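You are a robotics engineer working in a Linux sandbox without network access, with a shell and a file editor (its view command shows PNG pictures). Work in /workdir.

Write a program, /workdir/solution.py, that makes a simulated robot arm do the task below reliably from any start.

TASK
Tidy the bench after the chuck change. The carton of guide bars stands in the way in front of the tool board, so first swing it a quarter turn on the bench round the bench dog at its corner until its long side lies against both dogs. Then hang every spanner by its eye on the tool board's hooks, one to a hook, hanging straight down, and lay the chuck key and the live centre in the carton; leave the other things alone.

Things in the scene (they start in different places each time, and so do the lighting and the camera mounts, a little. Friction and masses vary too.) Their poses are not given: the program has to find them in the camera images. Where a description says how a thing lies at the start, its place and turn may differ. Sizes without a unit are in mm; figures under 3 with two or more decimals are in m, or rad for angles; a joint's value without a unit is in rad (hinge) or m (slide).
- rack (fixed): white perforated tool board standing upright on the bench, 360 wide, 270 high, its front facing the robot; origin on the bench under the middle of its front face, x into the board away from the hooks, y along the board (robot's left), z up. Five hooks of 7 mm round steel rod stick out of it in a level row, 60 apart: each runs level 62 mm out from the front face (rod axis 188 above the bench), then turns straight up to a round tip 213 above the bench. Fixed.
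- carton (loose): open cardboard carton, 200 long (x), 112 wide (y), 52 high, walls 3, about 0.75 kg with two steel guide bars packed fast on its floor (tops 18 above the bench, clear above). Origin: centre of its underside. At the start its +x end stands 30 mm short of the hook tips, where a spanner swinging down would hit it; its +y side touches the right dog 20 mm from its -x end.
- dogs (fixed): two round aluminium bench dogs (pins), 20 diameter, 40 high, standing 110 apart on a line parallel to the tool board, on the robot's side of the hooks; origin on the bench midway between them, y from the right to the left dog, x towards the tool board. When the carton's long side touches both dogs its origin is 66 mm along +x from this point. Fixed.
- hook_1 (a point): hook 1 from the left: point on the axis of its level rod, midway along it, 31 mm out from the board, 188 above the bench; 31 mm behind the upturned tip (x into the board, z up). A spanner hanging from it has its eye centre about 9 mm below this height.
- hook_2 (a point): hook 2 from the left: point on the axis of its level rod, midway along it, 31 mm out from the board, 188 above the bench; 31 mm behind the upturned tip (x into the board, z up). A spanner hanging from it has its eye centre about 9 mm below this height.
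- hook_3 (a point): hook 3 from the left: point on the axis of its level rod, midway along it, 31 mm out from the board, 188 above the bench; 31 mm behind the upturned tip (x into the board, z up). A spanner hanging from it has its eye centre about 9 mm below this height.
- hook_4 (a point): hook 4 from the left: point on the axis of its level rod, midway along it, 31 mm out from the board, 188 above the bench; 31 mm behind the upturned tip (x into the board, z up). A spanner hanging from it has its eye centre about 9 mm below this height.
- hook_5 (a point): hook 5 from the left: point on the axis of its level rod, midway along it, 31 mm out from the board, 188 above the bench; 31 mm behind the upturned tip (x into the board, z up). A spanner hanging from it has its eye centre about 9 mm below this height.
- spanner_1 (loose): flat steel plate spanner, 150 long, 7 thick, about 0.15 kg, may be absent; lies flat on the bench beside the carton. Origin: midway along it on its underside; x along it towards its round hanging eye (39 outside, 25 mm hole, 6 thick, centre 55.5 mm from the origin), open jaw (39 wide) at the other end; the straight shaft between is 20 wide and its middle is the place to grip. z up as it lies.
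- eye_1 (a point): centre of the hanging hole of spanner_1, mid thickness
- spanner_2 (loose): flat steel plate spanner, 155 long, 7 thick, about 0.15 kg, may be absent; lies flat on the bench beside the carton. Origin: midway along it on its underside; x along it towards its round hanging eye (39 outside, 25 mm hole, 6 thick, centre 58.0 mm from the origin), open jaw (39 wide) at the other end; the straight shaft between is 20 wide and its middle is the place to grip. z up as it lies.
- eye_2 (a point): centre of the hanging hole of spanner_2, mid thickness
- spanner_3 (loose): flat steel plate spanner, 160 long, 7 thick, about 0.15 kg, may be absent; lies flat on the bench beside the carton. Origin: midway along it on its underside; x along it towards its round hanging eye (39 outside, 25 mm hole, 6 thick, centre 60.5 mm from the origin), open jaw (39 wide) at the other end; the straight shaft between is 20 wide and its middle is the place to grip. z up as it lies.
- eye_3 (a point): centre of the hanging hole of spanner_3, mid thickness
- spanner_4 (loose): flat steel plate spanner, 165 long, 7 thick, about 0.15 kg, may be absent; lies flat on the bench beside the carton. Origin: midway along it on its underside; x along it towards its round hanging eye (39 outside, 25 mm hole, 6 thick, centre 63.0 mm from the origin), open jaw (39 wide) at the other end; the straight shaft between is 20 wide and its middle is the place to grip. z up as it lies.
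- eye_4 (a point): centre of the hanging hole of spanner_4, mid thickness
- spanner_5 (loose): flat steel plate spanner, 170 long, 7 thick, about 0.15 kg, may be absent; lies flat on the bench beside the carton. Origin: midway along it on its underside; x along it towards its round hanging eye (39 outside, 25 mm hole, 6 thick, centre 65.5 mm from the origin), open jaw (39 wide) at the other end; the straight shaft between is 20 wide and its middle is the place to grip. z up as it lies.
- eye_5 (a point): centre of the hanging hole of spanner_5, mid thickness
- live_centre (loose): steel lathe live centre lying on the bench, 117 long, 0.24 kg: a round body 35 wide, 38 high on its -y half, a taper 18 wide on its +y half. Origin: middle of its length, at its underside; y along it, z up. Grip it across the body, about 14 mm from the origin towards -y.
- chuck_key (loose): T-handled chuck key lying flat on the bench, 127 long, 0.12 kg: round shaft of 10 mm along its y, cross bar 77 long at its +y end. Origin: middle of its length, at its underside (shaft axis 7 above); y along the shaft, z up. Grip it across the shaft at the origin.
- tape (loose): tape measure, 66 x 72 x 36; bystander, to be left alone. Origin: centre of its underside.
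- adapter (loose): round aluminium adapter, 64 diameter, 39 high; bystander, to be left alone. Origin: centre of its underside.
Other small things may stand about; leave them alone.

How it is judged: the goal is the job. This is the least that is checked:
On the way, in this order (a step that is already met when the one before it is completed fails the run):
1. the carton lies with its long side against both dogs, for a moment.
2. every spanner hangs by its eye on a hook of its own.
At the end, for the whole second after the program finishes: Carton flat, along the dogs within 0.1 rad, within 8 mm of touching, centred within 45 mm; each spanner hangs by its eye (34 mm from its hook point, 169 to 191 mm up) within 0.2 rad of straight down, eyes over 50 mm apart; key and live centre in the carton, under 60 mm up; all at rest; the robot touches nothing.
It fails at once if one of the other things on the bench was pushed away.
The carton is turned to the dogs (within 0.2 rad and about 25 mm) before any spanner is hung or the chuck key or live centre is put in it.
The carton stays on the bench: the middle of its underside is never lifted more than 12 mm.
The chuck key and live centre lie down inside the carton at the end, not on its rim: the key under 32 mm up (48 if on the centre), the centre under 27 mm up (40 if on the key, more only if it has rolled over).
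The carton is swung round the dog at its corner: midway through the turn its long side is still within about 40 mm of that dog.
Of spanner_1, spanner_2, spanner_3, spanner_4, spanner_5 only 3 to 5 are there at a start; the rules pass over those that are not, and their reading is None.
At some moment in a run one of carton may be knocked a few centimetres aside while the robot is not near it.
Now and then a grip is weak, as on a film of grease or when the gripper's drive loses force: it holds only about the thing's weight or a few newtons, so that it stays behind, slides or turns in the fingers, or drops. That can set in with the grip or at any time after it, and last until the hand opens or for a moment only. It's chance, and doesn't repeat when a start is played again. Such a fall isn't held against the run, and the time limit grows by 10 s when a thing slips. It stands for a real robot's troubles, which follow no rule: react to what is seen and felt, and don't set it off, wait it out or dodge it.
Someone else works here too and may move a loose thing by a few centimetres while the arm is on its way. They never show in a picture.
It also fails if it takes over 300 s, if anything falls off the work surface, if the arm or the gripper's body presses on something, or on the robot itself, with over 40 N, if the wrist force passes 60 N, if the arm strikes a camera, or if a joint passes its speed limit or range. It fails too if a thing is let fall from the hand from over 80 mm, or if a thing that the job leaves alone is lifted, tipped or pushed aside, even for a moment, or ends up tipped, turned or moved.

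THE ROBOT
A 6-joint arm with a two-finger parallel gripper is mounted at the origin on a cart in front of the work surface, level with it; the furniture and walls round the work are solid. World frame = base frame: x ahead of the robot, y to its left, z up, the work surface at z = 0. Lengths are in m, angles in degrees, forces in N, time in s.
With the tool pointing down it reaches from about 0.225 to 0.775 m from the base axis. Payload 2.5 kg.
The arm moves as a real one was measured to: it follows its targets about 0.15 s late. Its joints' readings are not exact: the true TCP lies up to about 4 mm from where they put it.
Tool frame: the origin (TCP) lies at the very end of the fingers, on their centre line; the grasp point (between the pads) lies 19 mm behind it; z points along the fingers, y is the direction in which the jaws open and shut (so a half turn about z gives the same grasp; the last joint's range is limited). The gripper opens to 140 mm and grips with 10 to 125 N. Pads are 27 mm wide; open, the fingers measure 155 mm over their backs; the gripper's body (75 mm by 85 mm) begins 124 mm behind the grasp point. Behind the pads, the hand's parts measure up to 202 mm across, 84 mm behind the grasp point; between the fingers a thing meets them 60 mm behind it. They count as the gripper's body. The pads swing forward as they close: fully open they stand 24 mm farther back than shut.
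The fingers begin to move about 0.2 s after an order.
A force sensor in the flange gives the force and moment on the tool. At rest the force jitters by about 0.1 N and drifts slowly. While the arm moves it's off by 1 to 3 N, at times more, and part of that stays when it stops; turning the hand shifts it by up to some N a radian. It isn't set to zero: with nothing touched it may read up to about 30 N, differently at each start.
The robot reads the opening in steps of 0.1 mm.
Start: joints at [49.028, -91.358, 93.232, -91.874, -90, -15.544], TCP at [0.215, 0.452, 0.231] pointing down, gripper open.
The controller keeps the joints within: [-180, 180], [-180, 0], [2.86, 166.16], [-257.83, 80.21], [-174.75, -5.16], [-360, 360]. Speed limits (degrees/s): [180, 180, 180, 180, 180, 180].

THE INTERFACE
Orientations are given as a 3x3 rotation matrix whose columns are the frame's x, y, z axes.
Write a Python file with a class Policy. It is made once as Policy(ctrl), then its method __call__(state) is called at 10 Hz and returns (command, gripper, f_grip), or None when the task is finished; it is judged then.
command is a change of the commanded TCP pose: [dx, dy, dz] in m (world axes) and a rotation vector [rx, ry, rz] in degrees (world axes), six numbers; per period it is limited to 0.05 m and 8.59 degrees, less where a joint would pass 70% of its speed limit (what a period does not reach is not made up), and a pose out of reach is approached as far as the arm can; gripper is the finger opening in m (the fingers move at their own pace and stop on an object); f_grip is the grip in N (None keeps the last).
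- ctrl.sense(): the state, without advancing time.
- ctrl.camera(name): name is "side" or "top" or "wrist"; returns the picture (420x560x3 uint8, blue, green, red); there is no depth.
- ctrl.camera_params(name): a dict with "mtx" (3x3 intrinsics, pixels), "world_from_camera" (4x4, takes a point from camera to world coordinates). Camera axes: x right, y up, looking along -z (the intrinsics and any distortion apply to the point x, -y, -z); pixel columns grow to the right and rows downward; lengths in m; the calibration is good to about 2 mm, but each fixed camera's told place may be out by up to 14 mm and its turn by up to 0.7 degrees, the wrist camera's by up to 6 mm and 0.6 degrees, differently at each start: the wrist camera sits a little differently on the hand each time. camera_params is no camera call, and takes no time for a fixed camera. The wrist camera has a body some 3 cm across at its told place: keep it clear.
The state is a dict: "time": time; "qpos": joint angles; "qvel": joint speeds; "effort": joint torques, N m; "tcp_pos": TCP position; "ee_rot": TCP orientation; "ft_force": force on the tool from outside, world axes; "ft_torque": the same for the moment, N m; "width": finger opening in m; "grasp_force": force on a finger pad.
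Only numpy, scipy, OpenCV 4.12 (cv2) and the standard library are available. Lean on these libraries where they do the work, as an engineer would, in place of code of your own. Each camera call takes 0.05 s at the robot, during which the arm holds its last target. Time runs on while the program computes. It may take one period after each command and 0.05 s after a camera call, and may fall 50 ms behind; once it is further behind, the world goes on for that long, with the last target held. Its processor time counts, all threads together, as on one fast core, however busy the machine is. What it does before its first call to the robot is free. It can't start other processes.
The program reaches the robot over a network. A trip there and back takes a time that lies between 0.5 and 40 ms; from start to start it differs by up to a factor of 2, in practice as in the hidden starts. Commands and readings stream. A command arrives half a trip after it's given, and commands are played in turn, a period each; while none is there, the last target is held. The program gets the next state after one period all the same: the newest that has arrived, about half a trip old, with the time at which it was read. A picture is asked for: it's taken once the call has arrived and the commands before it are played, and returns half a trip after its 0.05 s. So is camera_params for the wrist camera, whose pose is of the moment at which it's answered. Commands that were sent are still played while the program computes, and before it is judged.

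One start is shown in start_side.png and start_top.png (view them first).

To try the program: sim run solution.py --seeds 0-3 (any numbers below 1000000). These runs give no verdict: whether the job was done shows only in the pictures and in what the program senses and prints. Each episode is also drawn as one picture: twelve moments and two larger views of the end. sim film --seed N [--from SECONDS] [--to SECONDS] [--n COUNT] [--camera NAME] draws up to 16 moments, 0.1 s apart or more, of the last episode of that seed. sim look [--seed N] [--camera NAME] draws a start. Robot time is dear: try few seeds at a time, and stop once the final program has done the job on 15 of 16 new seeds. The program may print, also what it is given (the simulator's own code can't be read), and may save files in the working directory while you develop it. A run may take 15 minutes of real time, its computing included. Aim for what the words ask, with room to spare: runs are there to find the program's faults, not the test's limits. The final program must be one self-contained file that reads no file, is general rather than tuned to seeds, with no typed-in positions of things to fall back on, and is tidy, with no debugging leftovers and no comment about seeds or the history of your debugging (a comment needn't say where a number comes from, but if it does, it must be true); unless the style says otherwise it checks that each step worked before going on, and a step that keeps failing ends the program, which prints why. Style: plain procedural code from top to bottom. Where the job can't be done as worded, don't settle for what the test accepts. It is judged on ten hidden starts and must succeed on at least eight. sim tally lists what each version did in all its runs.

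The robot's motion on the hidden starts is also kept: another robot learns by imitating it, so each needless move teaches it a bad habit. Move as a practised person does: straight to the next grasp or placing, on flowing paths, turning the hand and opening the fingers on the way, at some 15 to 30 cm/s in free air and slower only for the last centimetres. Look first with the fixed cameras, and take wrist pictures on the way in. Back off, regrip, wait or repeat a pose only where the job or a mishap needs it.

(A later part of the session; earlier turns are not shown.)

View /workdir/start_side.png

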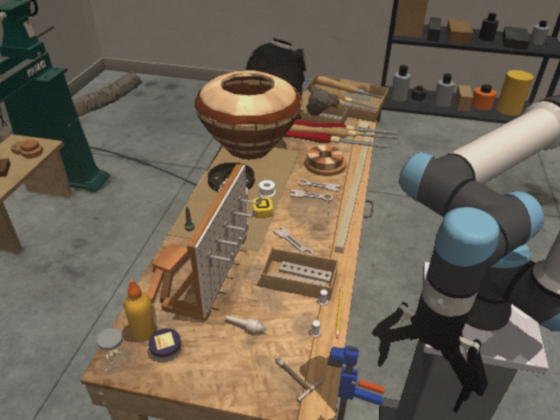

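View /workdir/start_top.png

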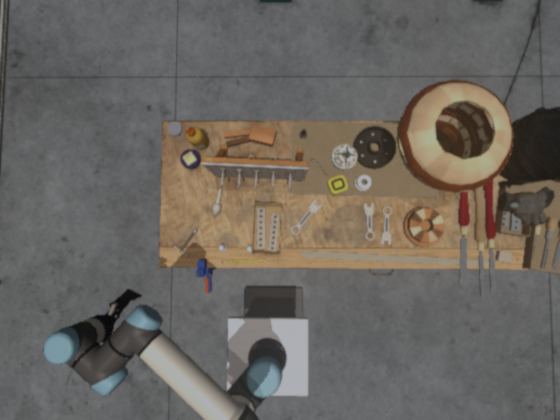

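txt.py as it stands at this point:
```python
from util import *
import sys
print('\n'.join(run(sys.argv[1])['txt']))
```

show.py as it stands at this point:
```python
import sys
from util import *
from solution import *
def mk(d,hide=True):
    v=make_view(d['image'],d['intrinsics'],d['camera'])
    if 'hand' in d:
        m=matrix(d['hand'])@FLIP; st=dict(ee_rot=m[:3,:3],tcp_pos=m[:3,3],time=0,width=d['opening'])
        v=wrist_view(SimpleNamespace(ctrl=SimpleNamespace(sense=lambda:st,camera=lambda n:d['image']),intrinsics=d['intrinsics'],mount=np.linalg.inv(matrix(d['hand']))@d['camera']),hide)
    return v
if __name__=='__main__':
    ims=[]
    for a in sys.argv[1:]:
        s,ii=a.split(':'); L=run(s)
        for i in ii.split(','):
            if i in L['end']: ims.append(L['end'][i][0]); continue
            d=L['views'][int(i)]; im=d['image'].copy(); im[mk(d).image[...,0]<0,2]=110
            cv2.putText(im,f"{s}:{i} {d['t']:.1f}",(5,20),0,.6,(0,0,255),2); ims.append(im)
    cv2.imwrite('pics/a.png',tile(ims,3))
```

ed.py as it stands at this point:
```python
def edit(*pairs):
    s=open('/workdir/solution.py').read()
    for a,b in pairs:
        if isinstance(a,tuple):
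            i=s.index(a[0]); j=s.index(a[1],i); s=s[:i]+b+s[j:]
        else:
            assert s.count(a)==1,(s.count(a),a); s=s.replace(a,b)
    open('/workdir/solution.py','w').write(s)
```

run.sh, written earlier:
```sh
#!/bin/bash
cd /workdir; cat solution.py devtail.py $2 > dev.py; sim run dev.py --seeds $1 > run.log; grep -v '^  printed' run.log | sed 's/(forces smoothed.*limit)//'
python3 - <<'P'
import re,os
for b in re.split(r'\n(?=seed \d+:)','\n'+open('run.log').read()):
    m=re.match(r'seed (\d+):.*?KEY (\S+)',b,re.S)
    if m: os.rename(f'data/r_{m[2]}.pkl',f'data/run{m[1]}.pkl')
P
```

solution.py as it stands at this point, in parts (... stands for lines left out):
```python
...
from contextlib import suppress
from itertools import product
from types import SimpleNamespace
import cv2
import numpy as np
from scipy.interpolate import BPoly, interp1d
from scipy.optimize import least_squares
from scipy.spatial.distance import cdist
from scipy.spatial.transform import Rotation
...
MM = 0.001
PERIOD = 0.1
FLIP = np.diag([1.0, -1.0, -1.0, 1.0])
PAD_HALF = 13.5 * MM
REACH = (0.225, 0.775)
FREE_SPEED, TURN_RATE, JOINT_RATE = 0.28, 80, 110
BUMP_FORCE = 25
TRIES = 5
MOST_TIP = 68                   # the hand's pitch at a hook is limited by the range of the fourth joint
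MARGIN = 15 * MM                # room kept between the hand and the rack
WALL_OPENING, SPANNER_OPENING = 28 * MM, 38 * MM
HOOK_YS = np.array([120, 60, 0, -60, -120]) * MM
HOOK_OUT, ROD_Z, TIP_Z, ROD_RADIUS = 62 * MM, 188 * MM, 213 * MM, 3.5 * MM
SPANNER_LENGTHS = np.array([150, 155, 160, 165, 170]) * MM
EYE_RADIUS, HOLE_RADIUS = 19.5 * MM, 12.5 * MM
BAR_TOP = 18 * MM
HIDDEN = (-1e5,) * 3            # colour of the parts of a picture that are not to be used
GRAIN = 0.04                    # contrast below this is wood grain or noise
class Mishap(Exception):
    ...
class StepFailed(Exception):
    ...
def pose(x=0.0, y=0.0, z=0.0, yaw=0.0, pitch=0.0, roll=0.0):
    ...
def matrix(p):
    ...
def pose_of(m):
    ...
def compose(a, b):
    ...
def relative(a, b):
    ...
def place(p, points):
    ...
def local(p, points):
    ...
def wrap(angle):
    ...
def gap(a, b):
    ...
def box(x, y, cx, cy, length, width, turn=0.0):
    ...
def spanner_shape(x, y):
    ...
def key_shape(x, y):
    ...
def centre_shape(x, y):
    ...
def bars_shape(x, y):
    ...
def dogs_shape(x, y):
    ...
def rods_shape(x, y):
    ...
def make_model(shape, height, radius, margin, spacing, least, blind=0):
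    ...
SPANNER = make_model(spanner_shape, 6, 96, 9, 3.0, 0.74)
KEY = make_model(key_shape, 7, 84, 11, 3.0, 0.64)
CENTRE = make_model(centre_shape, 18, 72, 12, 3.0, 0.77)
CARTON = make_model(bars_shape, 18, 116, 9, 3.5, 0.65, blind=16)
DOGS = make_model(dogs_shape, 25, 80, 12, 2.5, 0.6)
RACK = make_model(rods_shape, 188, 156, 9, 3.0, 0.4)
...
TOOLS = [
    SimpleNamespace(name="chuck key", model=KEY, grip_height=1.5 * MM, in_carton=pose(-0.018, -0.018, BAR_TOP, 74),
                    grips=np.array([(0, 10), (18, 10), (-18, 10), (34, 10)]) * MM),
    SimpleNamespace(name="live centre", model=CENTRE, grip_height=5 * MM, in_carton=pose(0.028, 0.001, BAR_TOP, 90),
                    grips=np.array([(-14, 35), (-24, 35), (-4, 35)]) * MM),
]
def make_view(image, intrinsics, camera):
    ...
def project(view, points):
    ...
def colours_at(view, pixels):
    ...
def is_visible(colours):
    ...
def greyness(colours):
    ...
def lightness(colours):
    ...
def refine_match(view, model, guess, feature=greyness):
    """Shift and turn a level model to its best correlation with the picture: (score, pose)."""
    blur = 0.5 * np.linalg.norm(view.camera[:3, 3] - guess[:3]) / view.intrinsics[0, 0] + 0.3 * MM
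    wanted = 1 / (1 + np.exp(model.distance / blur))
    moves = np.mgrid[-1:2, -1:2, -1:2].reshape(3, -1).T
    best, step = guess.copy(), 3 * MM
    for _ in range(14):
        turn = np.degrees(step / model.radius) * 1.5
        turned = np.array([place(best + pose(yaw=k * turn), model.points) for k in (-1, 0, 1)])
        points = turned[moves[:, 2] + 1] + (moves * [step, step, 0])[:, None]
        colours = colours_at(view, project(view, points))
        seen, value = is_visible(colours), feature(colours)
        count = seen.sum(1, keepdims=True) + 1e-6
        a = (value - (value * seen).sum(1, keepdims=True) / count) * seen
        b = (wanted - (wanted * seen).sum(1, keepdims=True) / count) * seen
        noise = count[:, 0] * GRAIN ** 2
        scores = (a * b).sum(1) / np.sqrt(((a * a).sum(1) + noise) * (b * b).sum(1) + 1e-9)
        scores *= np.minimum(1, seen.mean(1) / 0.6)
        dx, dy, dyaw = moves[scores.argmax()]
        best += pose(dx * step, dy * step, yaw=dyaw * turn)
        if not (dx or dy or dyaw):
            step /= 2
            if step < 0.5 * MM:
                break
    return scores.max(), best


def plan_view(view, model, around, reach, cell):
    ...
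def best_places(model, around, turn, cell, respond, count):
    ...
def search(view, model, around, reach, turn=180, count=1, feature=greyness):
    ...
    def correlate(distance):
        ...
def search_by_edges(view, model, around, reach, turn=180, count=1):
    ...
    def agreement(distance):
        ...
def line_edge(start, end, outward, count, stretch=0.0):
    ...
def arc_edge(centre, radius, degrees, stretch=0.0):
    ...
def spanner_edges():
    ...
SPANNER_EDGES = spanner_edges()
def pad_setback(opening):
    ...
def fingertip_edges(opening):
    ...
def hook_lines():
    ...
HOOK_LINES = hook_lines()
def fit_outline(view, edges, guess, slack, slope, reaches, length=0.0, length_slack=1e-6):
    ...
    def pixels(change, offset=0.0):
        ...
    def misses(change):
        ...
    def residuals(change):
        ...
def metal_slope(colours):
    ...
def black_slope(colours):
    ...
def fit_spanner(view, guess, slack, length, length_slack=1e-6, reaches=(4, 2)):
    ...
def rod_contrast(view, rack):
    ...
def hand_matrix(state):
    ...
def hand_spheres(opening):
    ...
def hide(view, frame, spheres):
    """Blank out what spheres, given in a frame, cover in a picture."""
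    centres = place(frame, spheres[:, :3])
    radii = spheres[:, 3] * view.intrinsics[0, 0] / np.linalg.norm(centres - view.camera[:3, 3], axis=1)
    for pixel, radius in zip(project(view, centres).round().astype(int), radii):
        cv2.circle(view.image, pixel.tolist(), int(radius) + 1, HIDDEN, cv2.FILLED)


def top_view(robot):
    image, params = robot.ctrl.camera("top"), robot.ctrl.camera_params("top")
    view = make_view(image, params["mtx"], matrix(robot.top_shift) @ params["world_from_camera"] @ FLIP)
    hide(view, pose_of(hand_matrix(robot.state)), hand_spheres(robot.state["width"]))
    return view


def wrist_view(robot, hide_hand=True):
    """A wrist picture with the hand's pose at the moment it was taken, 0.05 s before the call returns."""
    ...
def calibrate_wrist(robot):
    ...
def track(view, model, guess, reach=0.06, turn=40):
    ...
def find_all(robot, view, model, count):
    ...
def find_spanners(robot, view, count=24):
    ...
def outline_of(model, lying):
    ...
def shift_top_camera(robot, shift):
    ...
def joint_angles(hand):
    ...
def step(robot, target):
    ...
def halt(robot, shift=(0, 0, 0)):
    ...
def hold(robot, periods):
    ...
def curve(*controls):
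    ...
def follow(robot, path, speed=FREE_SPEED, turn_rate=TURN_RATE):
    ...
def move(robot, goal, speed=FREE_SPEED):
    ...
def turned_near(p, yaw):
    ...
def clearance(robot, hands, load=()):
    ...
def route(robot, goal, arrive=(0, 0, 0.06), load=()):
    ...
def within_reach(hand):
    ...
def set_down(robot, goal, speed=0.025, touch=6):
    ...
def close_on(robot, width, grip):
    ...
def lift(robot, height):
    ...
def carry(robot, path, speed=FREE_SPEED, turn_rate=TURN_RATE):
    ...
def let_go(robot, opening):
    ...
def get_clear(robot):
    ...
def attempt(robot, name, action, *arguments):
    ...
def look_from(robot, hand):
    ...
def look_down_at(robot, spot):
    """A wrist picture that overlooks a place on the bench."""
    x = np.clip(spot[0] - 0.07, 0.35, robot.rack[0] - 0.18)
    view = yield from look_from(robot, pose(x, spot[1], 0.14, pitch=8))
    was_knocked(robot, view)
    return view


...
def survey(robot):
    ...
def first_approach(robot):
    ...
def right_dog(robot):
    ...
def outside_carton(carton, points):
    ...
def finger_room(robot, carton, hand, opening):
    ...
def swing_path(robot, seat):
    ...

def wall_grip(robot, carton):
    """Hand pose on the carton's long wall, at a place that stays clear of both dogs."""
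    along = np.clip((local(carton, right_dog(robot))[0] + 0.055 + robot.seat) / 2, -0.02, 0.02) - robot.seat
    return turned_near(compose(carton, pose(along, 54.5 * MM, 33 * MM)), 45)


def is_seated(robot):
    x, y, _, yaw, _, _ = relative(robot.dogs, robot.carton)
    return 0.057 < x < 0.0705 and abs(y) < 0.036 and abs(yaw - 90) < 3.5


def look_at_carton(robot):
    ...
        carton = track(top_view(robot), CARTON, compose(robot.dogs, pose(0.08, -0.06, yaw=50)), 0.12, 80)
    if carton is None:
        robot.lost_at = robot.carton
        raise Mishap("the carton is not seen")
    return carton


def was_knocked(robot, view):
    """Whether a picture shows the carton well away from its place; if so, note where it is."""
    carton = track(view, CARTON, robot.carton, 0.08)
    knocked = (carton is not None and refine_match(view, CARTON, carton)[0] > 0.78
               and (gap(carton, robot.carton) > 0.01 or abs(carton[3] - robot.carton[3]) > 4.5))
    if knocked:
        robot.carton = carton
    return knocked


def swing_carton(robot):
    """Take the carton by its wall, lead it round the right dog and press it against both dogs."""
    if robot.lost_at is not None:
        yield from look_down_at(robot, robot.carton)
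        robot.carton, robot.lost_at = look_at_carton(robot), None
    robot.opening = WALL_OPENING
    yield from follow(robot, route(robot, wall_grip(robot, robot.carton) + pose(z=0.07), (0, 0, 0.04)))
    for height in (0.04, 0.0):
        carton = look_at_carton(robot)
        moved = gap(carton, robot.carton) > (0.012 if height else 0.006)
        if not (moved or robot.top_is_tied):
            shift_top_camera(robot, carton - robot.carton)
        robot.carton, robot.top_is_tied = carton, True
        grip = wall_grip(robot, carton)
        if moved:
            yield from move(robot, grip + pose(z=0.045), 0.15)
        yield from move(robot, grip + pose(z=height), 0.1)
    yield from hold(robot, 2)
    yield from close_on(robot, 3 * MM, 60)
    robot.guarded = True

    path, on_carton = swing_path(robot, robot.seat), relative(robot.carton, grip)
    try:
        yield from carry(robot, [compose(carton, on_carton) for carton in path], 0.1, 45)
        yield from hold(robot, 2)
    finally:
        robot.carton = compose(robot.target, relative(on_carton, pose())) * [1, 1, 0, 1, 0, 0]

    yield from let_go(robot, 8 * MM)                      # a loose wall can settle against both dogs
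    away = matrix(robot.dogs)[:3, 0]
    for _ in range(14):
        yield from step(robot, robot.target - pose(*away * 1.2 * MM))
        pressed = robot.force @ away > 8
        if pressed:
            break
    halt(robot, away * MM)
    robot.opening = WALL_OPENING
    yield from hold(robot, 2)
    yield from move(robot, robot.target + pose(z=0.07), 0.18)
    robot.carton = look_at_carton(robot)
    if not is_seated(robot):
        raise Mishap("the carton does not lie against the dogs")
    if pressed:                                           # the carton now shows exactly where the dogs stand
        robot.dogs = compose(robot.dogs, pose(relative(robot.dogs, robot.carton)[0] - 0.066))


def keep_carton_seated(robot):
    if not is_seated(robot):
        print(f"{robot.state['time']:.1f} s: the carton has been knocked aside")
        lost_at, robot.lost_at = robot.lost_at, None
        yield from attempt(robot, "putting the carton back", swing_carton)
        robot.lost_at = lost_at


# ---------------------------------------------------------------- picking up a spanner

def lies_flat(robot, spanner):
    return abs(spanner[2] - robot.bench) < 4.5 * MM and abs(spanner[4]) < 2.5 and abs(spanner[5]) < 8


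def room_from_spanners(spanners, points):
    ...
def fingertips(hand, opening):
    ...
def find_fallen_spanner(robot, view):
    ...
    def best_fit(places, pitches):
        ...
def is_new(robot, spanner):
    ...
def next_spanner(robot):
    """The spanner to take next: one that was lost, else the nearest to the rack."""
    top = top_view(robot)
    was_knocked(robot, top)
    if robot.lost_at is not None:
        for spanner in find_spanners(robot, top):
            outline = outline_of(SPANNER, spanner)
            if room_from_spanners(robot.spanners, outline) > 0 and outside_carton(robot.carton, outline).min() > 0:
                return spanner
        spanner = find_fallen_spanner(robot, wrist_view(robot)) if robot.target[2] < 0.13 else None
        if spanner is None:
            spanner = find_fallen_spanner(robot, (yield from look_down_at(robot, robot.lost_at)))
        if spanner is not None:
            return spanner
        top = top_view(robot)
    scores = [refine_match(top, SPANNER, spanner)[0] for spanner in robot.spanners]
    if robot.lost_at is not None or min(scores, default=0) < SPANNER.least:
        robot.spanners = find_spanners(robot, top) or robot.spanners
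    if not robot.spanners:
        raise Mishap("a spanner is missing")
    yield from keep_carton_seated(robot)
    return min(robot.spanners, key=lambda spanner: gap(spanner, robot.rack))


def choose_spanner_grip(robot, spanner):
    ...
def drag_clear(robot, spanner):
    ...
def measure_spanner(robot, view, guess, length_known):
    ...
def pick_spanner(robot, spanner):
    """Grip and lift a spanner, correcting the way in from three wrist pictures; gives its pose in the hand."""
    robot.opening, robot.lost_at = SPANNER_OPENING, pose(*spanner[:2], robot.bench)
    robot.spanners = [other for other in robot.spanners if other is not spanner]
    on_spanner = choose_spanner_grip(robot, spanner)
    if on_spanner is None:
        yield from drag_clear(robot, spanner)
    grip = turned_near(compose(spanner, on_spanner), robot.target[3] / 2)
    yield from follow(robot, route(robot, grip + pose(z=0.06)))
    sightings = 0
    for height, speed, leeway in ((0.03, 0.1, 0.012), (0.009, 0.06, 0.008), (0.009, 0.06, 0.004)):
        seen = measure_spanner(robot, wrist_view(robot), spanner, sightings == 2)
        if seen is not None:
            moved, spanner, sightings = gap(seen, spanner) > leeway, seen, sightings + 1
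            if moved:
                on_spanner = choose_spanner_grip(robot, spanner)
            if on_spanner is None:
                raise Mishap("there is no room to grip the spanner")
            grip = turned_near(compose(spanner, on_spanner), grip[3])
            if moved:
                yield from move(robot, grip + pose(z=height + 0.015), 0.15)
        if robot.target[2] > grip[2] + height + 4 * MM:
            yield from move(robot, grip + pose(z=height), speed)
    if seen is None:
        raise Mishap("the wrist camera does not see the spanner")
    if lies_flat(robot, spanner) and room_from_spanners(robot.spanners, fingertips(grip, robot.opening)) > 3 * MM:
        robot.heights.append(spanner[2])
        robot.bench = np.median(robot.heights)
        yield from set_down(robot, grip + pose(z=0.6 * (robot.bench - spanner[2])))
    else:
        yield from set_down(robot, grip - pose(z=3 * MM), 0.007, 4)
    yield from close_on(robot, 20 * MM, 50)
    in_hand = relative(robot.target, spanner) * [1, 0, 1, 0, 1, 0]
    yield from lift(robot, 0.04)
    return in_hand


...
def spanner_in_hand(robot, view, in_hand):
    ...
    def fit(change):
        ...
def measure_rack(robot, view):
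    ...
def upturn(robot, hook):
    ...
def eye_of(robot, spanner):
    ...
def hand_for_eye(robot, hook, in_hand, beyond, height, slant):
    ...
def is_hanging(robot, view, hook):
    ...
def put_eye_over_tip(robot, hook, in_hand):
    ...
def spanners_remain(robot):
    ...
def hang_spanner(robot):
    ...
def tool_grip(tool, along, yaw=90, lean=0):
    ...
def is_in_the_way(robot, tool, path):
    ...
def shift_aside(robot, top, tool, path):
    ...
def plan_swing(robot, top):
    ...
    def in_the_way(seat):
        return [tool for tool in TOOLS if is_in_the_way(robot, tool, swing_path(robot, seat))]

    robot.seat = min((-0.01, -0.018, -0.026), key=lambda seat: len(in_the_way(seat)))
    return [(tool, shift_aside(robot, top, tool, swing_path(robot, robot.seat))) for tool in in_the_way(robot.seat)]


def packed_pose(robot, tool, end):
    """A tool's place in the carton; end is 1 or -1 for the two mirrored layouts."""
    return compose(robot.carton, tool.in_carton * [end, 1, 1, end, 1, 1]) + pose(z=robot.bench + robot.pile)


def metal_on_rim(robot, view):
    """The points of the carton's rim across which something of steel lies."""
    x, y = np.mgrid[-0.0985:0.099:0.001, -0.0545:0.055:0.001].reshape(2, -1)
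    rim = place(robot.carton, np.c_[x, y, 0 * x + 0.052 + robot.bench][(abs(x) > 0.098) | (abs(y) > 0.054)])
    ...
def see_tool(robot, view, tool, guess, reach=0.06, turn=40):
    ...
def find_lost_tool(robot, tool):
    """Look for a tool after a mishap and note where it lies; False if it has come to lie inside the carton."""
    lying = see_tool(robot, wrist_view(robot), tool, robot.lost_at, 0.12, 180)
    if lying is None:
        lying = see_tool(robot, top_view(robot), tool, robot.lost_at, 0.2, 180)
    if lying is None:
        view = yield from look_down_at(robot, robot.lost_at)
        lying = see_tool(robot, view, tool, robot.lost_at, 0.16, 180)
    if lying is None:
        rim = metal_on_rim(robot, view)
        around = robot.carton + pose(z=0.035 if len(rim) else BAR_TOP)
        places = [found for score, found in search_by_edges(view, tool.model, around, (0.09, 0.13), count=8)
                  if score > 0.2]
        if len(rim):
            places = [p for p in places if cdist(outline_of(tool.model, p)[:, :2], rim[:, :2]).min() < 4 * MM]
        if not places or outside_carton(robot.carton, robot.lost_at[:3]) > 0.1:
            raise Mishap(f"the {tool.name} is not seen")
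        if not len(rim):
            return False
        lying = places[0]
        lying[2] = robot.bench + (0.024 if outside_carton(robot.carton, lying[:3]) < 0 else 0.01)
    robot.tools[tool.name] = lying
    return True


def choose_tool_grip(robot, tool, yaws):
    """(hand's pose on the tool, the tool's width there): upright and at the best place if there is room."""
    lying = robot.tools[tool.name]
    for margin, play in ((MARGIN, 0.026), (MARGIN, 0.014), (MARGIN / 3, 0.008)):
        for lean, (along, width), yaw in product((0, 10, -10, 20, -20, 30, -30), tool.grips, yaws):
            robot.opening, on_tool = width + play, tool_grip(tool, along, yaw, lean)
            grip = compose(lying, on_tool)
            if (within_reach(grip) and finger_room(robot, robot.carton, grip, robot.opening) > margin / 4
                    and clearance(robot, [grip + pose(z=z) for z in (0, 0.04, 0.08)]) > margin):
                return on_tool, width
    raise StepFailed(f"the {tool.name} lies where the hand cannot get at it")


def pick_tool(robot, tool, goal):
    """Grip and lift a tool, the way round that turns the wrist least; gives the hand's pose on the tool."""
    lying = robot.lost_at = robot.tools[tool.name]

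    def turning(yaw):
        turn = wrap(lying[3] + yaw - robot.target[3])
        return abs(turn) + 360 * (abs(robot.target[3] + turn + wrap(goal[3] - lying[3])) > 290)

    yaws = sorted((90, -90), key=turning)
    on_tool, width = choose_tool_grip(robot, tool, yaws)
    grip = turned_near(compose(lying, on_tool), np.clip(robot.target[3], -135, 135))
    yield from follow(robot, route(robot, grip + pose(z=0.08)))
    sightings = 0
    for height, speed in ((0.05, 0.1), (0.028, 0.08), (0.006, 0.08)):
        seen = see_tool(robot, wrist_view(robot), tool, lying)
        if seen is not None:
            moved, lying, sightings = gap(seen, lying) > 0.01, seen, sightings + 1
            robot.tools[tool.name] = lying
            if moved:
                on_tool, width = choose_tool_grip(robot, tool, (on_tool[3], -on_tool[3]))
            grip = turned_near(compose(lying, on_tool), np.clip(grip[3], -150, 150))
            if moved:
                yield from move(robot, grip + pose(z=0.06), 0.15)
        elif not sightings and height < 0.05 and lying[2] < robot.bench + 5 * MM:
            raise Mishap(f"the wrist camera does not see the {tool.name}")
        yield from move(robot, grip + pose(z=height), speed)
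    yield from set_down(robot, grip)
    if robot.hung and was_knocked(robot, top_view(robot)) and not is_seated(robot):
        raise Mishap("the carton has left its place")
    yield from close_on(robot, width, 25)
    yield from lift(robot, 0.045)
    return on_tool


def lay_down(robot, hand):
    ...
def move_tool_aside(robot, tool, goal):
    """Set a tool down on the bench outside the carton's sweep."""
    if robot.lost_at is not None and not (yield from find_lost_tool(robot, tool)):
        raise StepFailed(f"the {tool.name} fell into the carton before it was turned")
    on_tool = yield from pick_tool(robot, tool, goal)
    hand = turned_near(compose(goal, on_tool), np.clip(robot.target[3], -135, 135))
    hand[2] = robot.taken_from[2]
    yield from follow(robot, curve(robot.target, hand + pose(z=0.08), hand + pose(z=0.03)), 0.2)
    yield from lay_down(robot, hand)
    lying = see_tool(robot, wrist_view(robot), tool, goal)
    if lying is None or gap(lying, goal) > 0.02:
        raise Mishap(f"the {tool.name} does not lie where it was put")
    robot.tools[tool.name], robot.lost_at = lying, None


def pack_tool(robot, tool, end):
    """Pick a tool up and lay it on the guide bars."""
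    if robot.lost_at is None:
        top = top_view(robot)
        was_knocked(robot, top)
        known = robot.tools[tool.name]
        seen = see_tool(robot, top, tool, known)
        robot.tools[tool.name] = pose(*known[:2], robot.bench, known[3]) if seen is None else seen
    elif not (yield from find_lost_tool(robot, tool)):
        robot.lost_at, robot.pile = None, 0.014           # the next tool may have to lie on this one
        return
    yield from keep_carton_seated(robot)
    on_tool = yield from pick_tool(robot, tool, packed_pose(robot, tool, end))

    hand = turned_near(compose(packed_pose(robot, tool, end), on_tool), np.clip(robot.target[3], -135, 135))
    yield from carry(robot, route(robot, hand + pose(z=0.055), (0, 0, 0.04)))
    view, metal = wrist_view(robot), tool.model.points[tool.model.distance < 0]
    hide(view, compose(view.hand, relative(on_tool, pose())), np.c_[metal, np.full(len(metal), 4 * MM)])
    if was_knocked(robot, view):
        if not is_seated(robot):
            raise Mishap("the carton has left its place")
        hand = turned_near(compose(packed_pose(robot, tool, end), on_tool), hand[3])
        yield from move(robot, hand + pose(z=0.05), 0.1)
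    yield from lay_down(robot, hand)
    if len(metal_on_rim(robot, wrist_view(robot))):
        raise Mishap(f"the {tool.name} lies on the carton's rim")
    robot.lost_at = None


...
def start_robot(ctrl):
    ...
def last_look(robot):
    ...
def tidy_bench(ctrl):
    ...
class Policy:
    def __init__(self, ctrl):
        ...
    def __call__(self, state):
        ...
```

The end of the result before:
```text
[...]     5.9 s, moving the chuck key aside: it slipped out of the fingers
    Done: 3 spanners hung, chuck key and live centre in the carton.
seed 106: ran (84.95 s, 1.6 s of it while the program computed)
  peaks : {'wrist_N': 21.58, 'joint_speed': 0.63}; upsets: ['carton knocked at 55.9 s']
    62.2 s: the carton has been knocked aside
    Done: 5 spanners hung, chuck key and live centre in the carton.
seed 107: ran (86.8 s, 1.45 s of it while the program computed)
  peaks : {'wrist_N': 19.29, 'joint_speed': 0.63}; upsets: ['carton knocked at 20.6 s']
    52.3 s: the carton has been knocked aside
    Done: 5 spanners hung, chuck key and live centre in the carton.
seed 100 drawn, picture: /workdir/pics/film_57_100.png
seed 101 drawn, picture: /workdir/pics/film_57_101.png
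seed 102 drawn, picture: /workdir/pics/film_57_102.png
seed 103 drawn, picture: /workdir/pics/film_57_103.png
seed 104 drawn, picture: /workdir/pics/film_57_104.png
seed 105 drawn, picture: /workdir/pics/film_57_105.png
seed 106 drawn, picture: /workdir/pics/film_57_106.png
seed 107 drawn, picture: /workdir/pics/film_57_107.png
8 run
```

```bash
cd /workdir; ./run.sh 102-103; for s in 102 103; do python3 txt.py $s | grep -E 'was_knocked|look_at|edges|choose_tool' | tail -24 | cut -c1-170; done; python3 show.py 102:44 2>/dev/null; ls data/run10[23]*;  sim film --seed 102 --from 63 --to 73.8 --n 16 --camera wrist
```

```text
seed 102: stopped at 73.85 s: the force at the wrist passed 60 N (73.85 s, 1.88 s of it while the program computed)
  peaks : {'wrist_N': 60.51, 'joint_speed': 0.61}; upsets: ['spanner_1 was moved 26 mm at 10.2 s', 'carton knocked at 61.9 s']
    68.0 s, packing the live centre: the live centre lies on the carton's rim
    71.2 s: the carton has been knocked aside
seed 103: ran (64.06 s, 1.94 s of it while the program computed)
  peaks : {'wrist_N': 23.65, 'joint_speed': 0.61}; upsets: ['spanner_3 was moved 18 mm at 3.4 s', 'carton knocked at 37.7 s']
    45.3 s, packing the chuck key: the chuck key lies on the carton's rim
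    55.8 s: the carton has been knocked aside
    Done: 3 spanners hung, chuck key and live centre in the carton.
    KEY 0.483770 hung [2, 3, 4]
seed 102 drawn, picture: /workdir/pics/film_59_102.png
seed 103 drawn, picture: /workdir/pics/film_59_103.png
2 run
17.7 v16 was_knocked <next_spanner False
27.6 v24 track <was_knocked [494.3  58.6   0.   92.8   0.    0. ]
27.6 v24 was_knocked <next_spanner False
37.1 v33 track <was_knocked [494.3  57.9   0.   92.8   0.    0. ]
37.1 v33 was_knocked <pack_tool False
37.1 v33 choose_tool_grip <pick_tool ([ 0.   0.   1.5 90.   0.   0. ], 0.0100)
41.1 v37 track <was_knocked None
41.1 v37 was_knocked <pick_tool False
43.1 v38 track <was_knocked [491.3 108.4   0.   92.8   0.    0. ]
43.1 v38 was_knocked <pack_tool False
47.7 v42 track <was_knocked [493.6 100.6   0.   92.8   0.    0. ]
47.7 v42 was_knocked <look_down_at True
47.7 v42 search_by_edges <find_lost_tool ((0.40480933, [511.6  72.6  18.   19.1   0.    0. ]), (0.28691614, [ 505.6   68.6   18.  -177.2    0.     0. ]), (0.26173818, [47
47.7 v43 track <was_knocked [492.8 105.9   0.   92.8   0.    0. ]
47.7 v43 was_knocked <pack_tool False
47.7 v43 choose_tool_grip <pick_tool ([  0. -14.   5. -90.   0.   0.], 0.0350)
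51.1 v47 track <was_knocked None
51.1 v47 was_knocked <pick_tool False
53.1 v48 track <was_knocked [492.1 105.9   0.   92.2   0.    0. ]
53.1 v48 was_knocked <pack_tool False
55.8 v50 track <look_at_carton [492.1 106.6   0.   92.8   0.    0. ]
58.1 v51 track <look_at_carton [492.1 107.4   0.   93.9   0.    0. ]
58.6 v52 track <look_at_carton [492.1 107.4   0.   92.8   0.    0. ]
62.3 v53 track <look_at_carton [493.1  62.1   0.   93.1   0.    0. ]
data/run103.pkl
picture: /workdir/pics/part_1_102.png
Traceback (most recent call last):
  File "/workdir/txt.py", line 3, in <module>
    print('\n'.join(run(sys.argv[1])['txt']))
                    ~~~^^^^^^^^^^^^^
  File "/workdir/util.py", line 16, in run
    def run(s): return pickle.load(open(f'/workdir/data/run{s}.pkl','rb'))
                                   ~~~~^^^^^^^^^^^^^^^^^^^^^^^^^^^^^^^^^^
FileNotFoundError: [Errno 2] No such file or directory: '/workdir/data/run102.pkl'
```

```bash
cd /workdir; python3 show.py 103:36,37,38,47,48 13:61 ; python3 - <<'E'
from show import *
for s in (7,8,9,10,11,20,22,103):
    print(s,[(d['by'][:6]+d['kind'][0],round(float(refine_match(mk(d),CARTON,d['carton'])[0]),2)) for d in run(s)['views'] if d['by'] in('pick_tool','pack_tool','next_spanner') and not(d['by']=='pick_tool' and 'hand' in d)])
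E
```

View /workdir/pics/a.png

View /workdir/pics/part_1_102.png

```text
7 [('next_st', 0.39), ('next_st', 0.09), ('next_st', 0.8), ('next_st', 0.74), ('next_st', 0.93), ('pack_tt', 0.95), ('pick_tt', 0.76), ('pack_tw', 0.93), ('pack_tw', 0.96), ('pack_tt', 0.45), ('pick_tt', 0.54), ('pack_tw', 0.7), ('pack_tw', 0.85)]
8 [('next_st', 0.42), ('next_st', 0.95), ('next_st', 0.68), ('next_st', 0.63), ('pack_tt', 0.94), ('pick_tt', 0.63), ('pack_tw', 0.65), ('pack_tw', 0.96), ('pack_tt', 0.38), ('pick_tt', 0.37), ('pack_tw', 0.91), ('pack_tw', 0.93)]
9 [('next_st', 0.42), ('next_st', 0.56), ('next_st', 0.58), ('next_st', 0.69), ('next_st', 0.91), ('pack_tt', 0.94), ('pick_tt', 0.77), ('pack_tw', 0.42), ('pack_tw', 0.95), ('pack_tt', 0.43), ('pick_tt', 0.76), ('pack_tw', 0.43), ('pack_tw', 0.76)]
10 [('next_st', 0.4), ('next_st', 0.75), ('next_st', 0.67), ('next_st', 0.77), ('next_st', 0.91), ('pack_tt', 0.25), ('pick_tt', 0.5), ('pack_tw', 0.96), ('pack_tw', 0.96), ('pack_tt', 0.32), ('pick_tt', 0.79), ('pack_tw', 0.92), ('pack_tw', 0.82)]
11 [('next_st', 0.38), ('next_st', 0.7), ('next_st', 0.92), ('pack_tt', 0.95), ('pick_tt', 0.95), ('pack_tw', 0.77), ('pick_tt', 0.65), ('pack_tw', 0.79), ('pack_tw', 0.96), ('pack_tt', 0.43), ('pick_tt', 0.33), ('pack_tw', 0.59), ('pack_tw', 0.88)]
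20 [('next_st', 0.38), ('next_st', 0.64), ('next_st', 0.71), ('next_st', 0.94), ('next_st', 0.87), ('pack_tt', 0.94), ('pick_tt', 0.93), ('pack_tw', 0.96), ('pack_tw', 0.96), ('pack_tt', 0.35), ('pick_tt', 0.93), ('pack_tw', 0.92), ('pack_tw', 0.87)]
22 [('next_st', 0.39), ('next_st', 0.69), ('next_st', 0.93), ('pack_tt', 0.94), ('pick_tt', 0.62), ('pack_tw', 0.53), ('pack_tw', 0.97), ('pack_tt', 0.37), ('pick_tt', 0.94), ('pack_tw', 0.89), ('pack_tw', 0.94)]
103 [('next_st', 0.42), ('next_st', 0.68), ('next_st', 0.9), ('pack_tt', 0.95), ('pick_tt', 0.6), ('pack_tw', 0.55), ('pack_tw', 0.83), ('pack_tt', 0.92), ('pick_tt', 0.48), ('pack_tw', 0.9), ('pack_tw', 0.86)]
```

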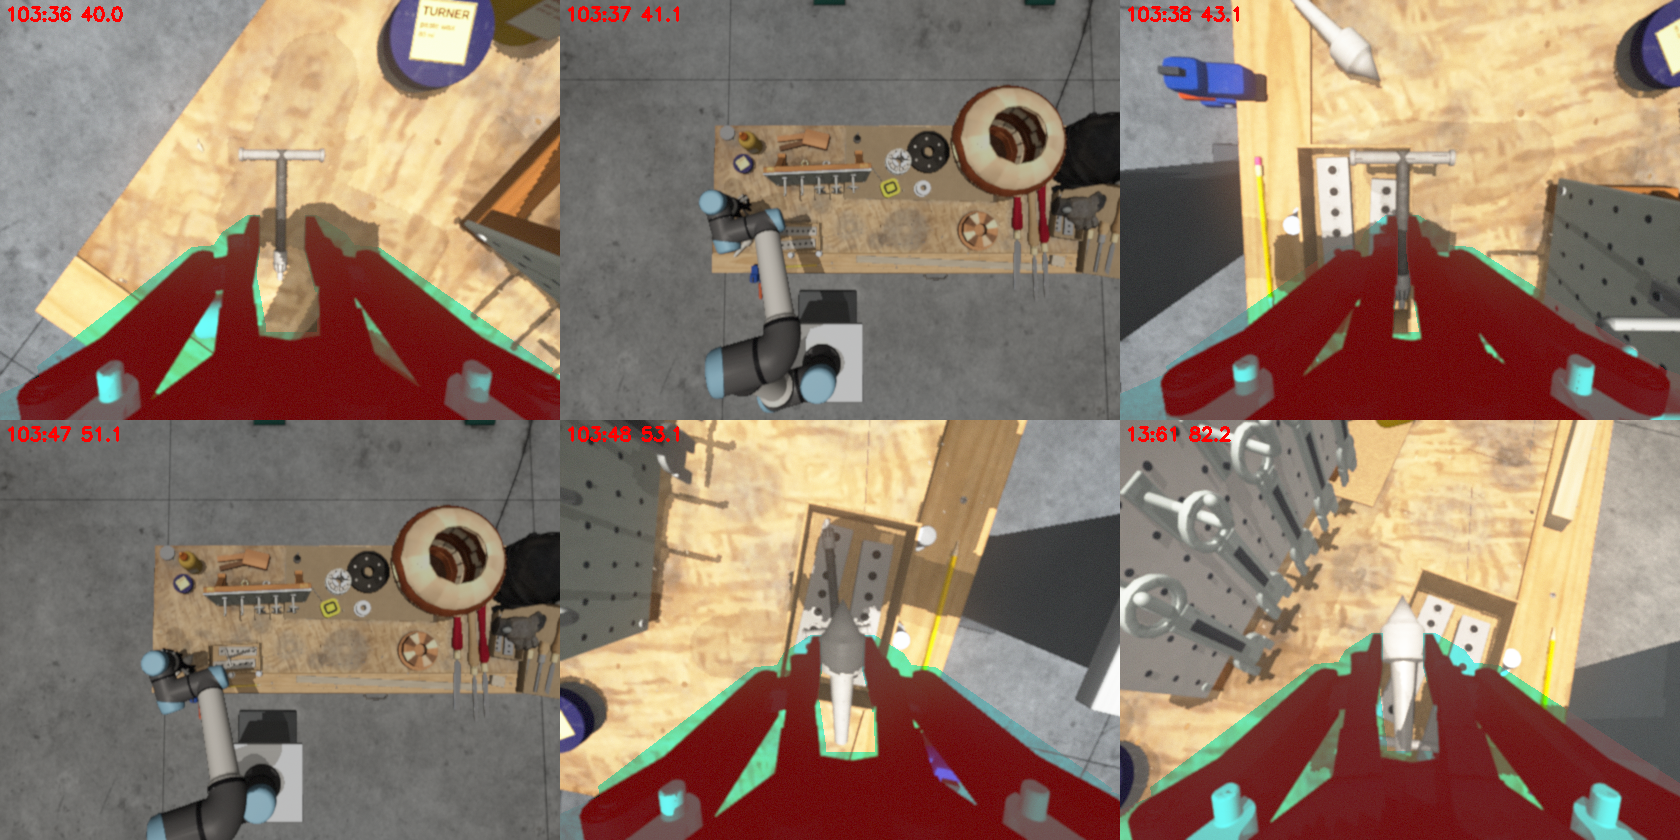

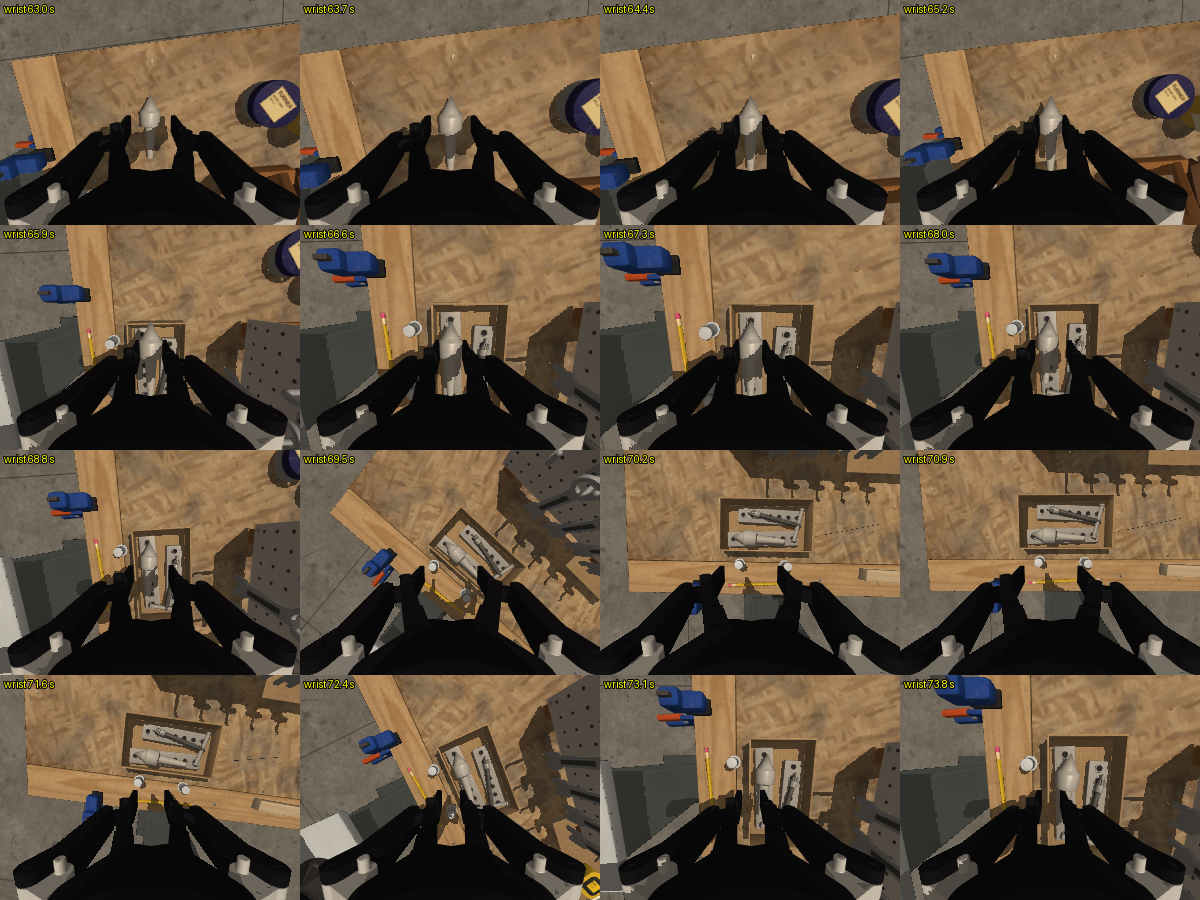

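```bash
cd /workdir; python3 - <<'E'
from ed import edit
edit(("""hand_spheres(robot.state["width"]))
""","""hand_spheres(robot.state["width"]))
    base, shoulder, elbow = robot.state["qpos"][:3]
    forearm = compose(pose(z=0.1625, yaw=base, pitch=-shoulder), pose(0.425, pitch=-elbow))
    hide(view, forearm, np.r_[np.linspace((0, 0, 0, 0.055), (0.392, -0.015, 0, 0.055), 12),
                              np.linspace((0.392, 0, 0, 0.055), (0.392, 0.133, 0, 0.07), 4)])
"""),
("def top_view(robot):\n",'def top_view(robot):\n    """A top picture with the arm blanked out."""\n'),
("seen.mean(1) / 0.6","seen.mean(1) / 0.5"),
(("def was_knocked","def swing_carton"),'''def check_carton(robot, view):
    """Whether a picture shows the carton clearly; if it has been knocked aside, note where to."""
    carton = track(view, CARTON, robot.carton, 0.09)
    if carton is None or refine_match(view, CARTON, carton)[0] < 0.78:
        return False
    if gap(carton, robot.carton) > 0.01 or abs(carton[3] - robot.carton[3]) > 4.5:
        robot.carton = carton
    return True


'''),
(("    \"\"\"Hand pose on the carton's long wall","def is_seated"),'''    """Hand pose on the carton's long wall, clear of both dogs and of any tool that has fallen in."""
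    along = np.clip((local(carton, right_dog(robot))[0] + 0.055 + robot.seat) / 2, -0.02, 0.02) - robot.seat
    height = 33 * MM
    if robot.fallen_in:
        along = max(np.linspace(-0.06, 0.06, 7), key=lambda x: cdist([(x, 0.04)], np.vstack(robot.fallen_in)).min())
        height = 43 * MM
    return turned_near(compose(carton, pose(along, 54.5 * MM, robot.bench + height)), 45)


'''),
("    was_knocked(robot, view)\n    return view","    check_carton(robot, view)\n    return view"),
("    was_knocked(robot, top)\n    if robot.lost_at is not None:\n        for","    check_carton(robot, top)\n    if robot.lost_at is not None:\n        for"),
("        was_knocked(robot, top)\n","        check_carton(robot, top)\n"),
("""    yield from follow(robot, route(robot, grip + pose(z=0.06)))
    sightings = 0
""","""    yield from follow(robot, route(robot, grip + pose(z=0.06)))
    if undisturbed:
        yield from mind_the_carton(robot)
    sightings = 0
"""),
("    robot.opening, robot.lost_at = SPANNER_OPENING, pose(","    undisturbed = robot.lost_at is None\n    robot.opening, robot.lost_at = SPANNER_OPENING, pose("),
("# ---------------------------------------------------------------- picking up a spanner",'''def mind_the_carton(robot):
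    """Before a grip: if the carton has just been knocked aside, put it back while the hand is still empty."""
    if check_carton(robot, top_view(robot)) and not is_seated(robot):
        hand, opening = robot.target, robot.opening
        yield from keep_carton_seated(robot)
        robot.opening = opening
        yield from follow(robot, route(robot, hand))


# ---------------------------------------------------------------- picking up a spanner'''),
("""    if robot.hung and was_knocked(robot, top_view(robot)) and not is_seated(robot):
        raise Mishap("the carton has left its place")
""",""),
(("def pick_tool","    sightings = 0\n    for height, speed in ((0.05"),'''def pick_tool(robot, tool, yaw):
    """Grip and lift a tool, with the hand at this yaw to it if there is room; gives the hand's pose on the tool."""
    lying = robot.lost_at = robot.tools[tool.name]
    on_tool, width = choose_tool_grip(robot, tool, yaw)
    grip = turned_near(compose(lying, on_tool), np.clip(robot.target[3] / 2 - 45, -90, 0))
    yield from follow(robot, route(robot, grip + pose(z=0.08)))
    if robot.hung:
        yield from mind_the_carton(robot)
'''),
("choose_tool_grip(robot, tool, (on_tool[3], -on_tool[3]))","choose_tool_grip(robot, tool, on_tool[3])"),
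("def choose_tool_grip(robot, tool, yaws):","def choose_tool_grip(robot, tool, best_yaw):"),
("for lean, (along, width), yaw in product((0, 10, -10, 20, -20, 30, -30), tool.grips, yaws):","for yaw, lean, (along, width) in product((best_yaw, -best_yaw), (0, 10, -10, 20, -20, 30, -30), tool.grips):"),
("    on_tool = yield from pick_tool(robot, tool, goal)\n","    on_tool = yield from pick_tool(robot, tool, min((90, -90), key=lambda yaw: abs(wrap(goal[3] + yaw))))\n"),
("def packed_pose(robot, tool, end):\n    \"\"\"A tool's place in the carton; end is 1 or -1 for the two mirrored layouts.\"\"\"\n","def packed_pose(robot, tool, end):\n    \"\"\"A tool's place in the carton, above any that has fallen in; end is 1 or -1 for the two mirrored layouts.\"\"\"\n    floor = robot.bench + (0.014 if robot.fallen_in else 0)\n"),
("pose(z=robot.bench + robot.pile)","pose(z=floor)"),("pile=0.0","fallen_in=[]"),
("        if not len(rim):\n            return False","        if not len(rim):\n            robot.fallen_in.append(local(robot.carton, outline_of(tool.model, places[0]))[:, :2])\n            return False"),
("        robot.lost_at, robot.pile = None, 0.014           # the next tool may have to lie on this one\n","        robot.lost_at = None\n"),
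(("    on_tool = yield from pick_tool(robot, tool, packed_pose","    if len(metal_on_rim"),'''    camera_first = 90 if wrap(-90 - packed_pose(robot, tool, end)[3]) > 0 else -90
    on_tool = yield from pick_tool(robot, tool, camera_first)
    yield from lay_down(robot, (yield from bring_over_carton(robot, tool, on_tool, end)))
'''),
("def pack_tool(",'''def bring_over_carton(robot, tool, on_tool, end):
    """Carry a tool to just above its place, sighting the carton on the way; gives the hand's pose at the place."""
    def sight_carton():
        view, metal = wrist_view(robot), tool.model.points[tool.model.distance < 0]
        hide(view, compose(view.hand, relative(on_tool, pose())), np.c_[metal, np.full(len(metal), 4 * MM)])
        return check_carton(robot, view)

    planned = turned_near(compose(packed_pose(robot, tool, end), on_tool), np.clip(robot.target[3], -135, 135))
    path = route(robot, planned + pose(z=0.055), (0, 0, 0.04))
    yield from carry(robot, path[:19])
    sighted = sight_carton()
    if is_seated(robot):
        yield from follow(robot, path[19:])
        sighted = sighted or sight_carton()
    if not sighted:
        yield from move(robot, robot.target + pose(*place(pose(yaw=planned[3]), (-0.11, 0, 0.04))))
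        yield from hold(robot, 3)
        sighted = sight_carton()
    if not (sighted and is_seated(robot)):
        raise Mishap("the carton is not seen at the dogs")
    hand = turned_near(compose(packed_pose(robot, tool, end), on_tool), planned[3])
    if gap(hand, robot.target) > 3 * MM:
        yield from move(robot, hand + pose(z=0.055), 0.15)
    return hand


def pack_tool('''))
E
grep -n was_knocked solution.py; sed -i 's/was_knocked/check_carton/' devtail.py; ./run.sh 102-103;  ./run.sh 107; ./run.sh 13; for s in 102 103 107 13; do python3 txt.py $s | grep -E 'check_carton <(sight|mind)' | cut -d' ' -f1,4,5 | tr '\n' ';'; echo; done
```

```text
seed 102: ran (88.58 s, 2.02 s of it while the program computed)
  peaks : {'wrist_N': 23.18, 'joint_speed': 0.62}; upsets: ['spanner_1 was moved 26 mm at 10.2 s', 'carton knocked at 58.9 s']
    12.9 s, hanging a spanner: it slipped out of the fingers
    33.0 s: the carton has been knocked aside
    61.7 s: the carton has been knocked aside
    Done: 4 spanners hung, chuck key and live centre in the carton.
    KEY 0.509155 hung [1, 2, 3, 4]
seed 103: ran (61.47 s, 1.25 s of it while the program computed)
  peaks : {'wrist_N': 23.65, 'joint_speed': 0.61}; upsets: ['spanner_3 was moved 18 mm at 3.4 s', 'carton knocked at 37.7 s']
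    53.2 s: the carton has been knocked aside
    Done: 3 spanners hung, chuck key and live centre in the carton.
    KEY 0.483770 hung [2, 3, 4]
seed 102 drawn, picture: /workdir/pics/film_61_102.png
seed 103 drawn, picture: /workdir/pics/film_61_103.png
2 run
seed 107: ran (92.62 s, 1.89 s of it while the program computed)
  peaks : {'wrist_N': 18.53, 'joint_speed': 0.62}; upsets: ['carton knocked at 20.7 s']
    22.2 s: the carton has been knocked aside
    54.6 s, hanging a spanner: it slipped out of the fingers
    Done: 5 spanners hung, chuck key and live centre in the carton.
    KEY 0.474108 hung [0, 1, 2, 3, 4]
seed 107 drawn, picture: /workdir/pics/film_62_107.png
1 run
seed 13: ran (97.12 s, 1.92 s of it while the program computed)
  peaks : {'wrist_N': 22.79, 'joint_speed': 0.62}; upsets: ['spanner_1 was moved 32 mm at 21.2 s', 'carton knocked at 60.7 s']
    56.9 s, hanging a spanner: it slipped out of the fingers
    60.7 s, hanging a spanner: it slipped out of the fingers
    70.7 s: the carton has been knocked aside
    Done: 5 spanners hung, chuck key and live centre in the carton.
    KEY 0.500203 hung [0, 1, 2, 3, 4]
seed 13 drawn, picture: /workdir/pics/film_63_13.png
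1 run
10.3 <mind_the_carton True;25.3 <mind_the_carton True;40.8 <mind_the_carton True;53.0 <mind_the_carton True;69.1 <mind_the_carton True;73.3 <sight_carton True;80.3 <mind_the_carton True;83.8 <sight_carton True;
10.2 <mind_the_carton True;19.8 <mind_the_carton True;29.7 <mind_the_carton True;39.7 <mind_the_carton True;43.3 <sight_carton True;46.7 <mind_the_carton True;50.3 <sight_carton True;
10.5 <mind_the_carton True;22.2 <mind_the_carton True;41.3 <mind_the_carton True;52.1 <mind_the_carton True;66.1 <mind_the_carton True;75.7 <mind_the_carton True;79.3 <sight_carton True;83.5 <mind_the_carton False;87.8 <sight_carton True;
10.4 <mind_the_carton True;21.1 <mind_the_carton True;31.4 <mind_the_carton True;42.3 <mind_the_carton True;54.2 <mind_the_carton True;79.0 <mind_the_carton True;82.5 <sight_carton True;86.3 <mind_the_carton True;90.2 <sight_carton False;90.5 <sight_carton False;91.5 <sight_carton True;
```

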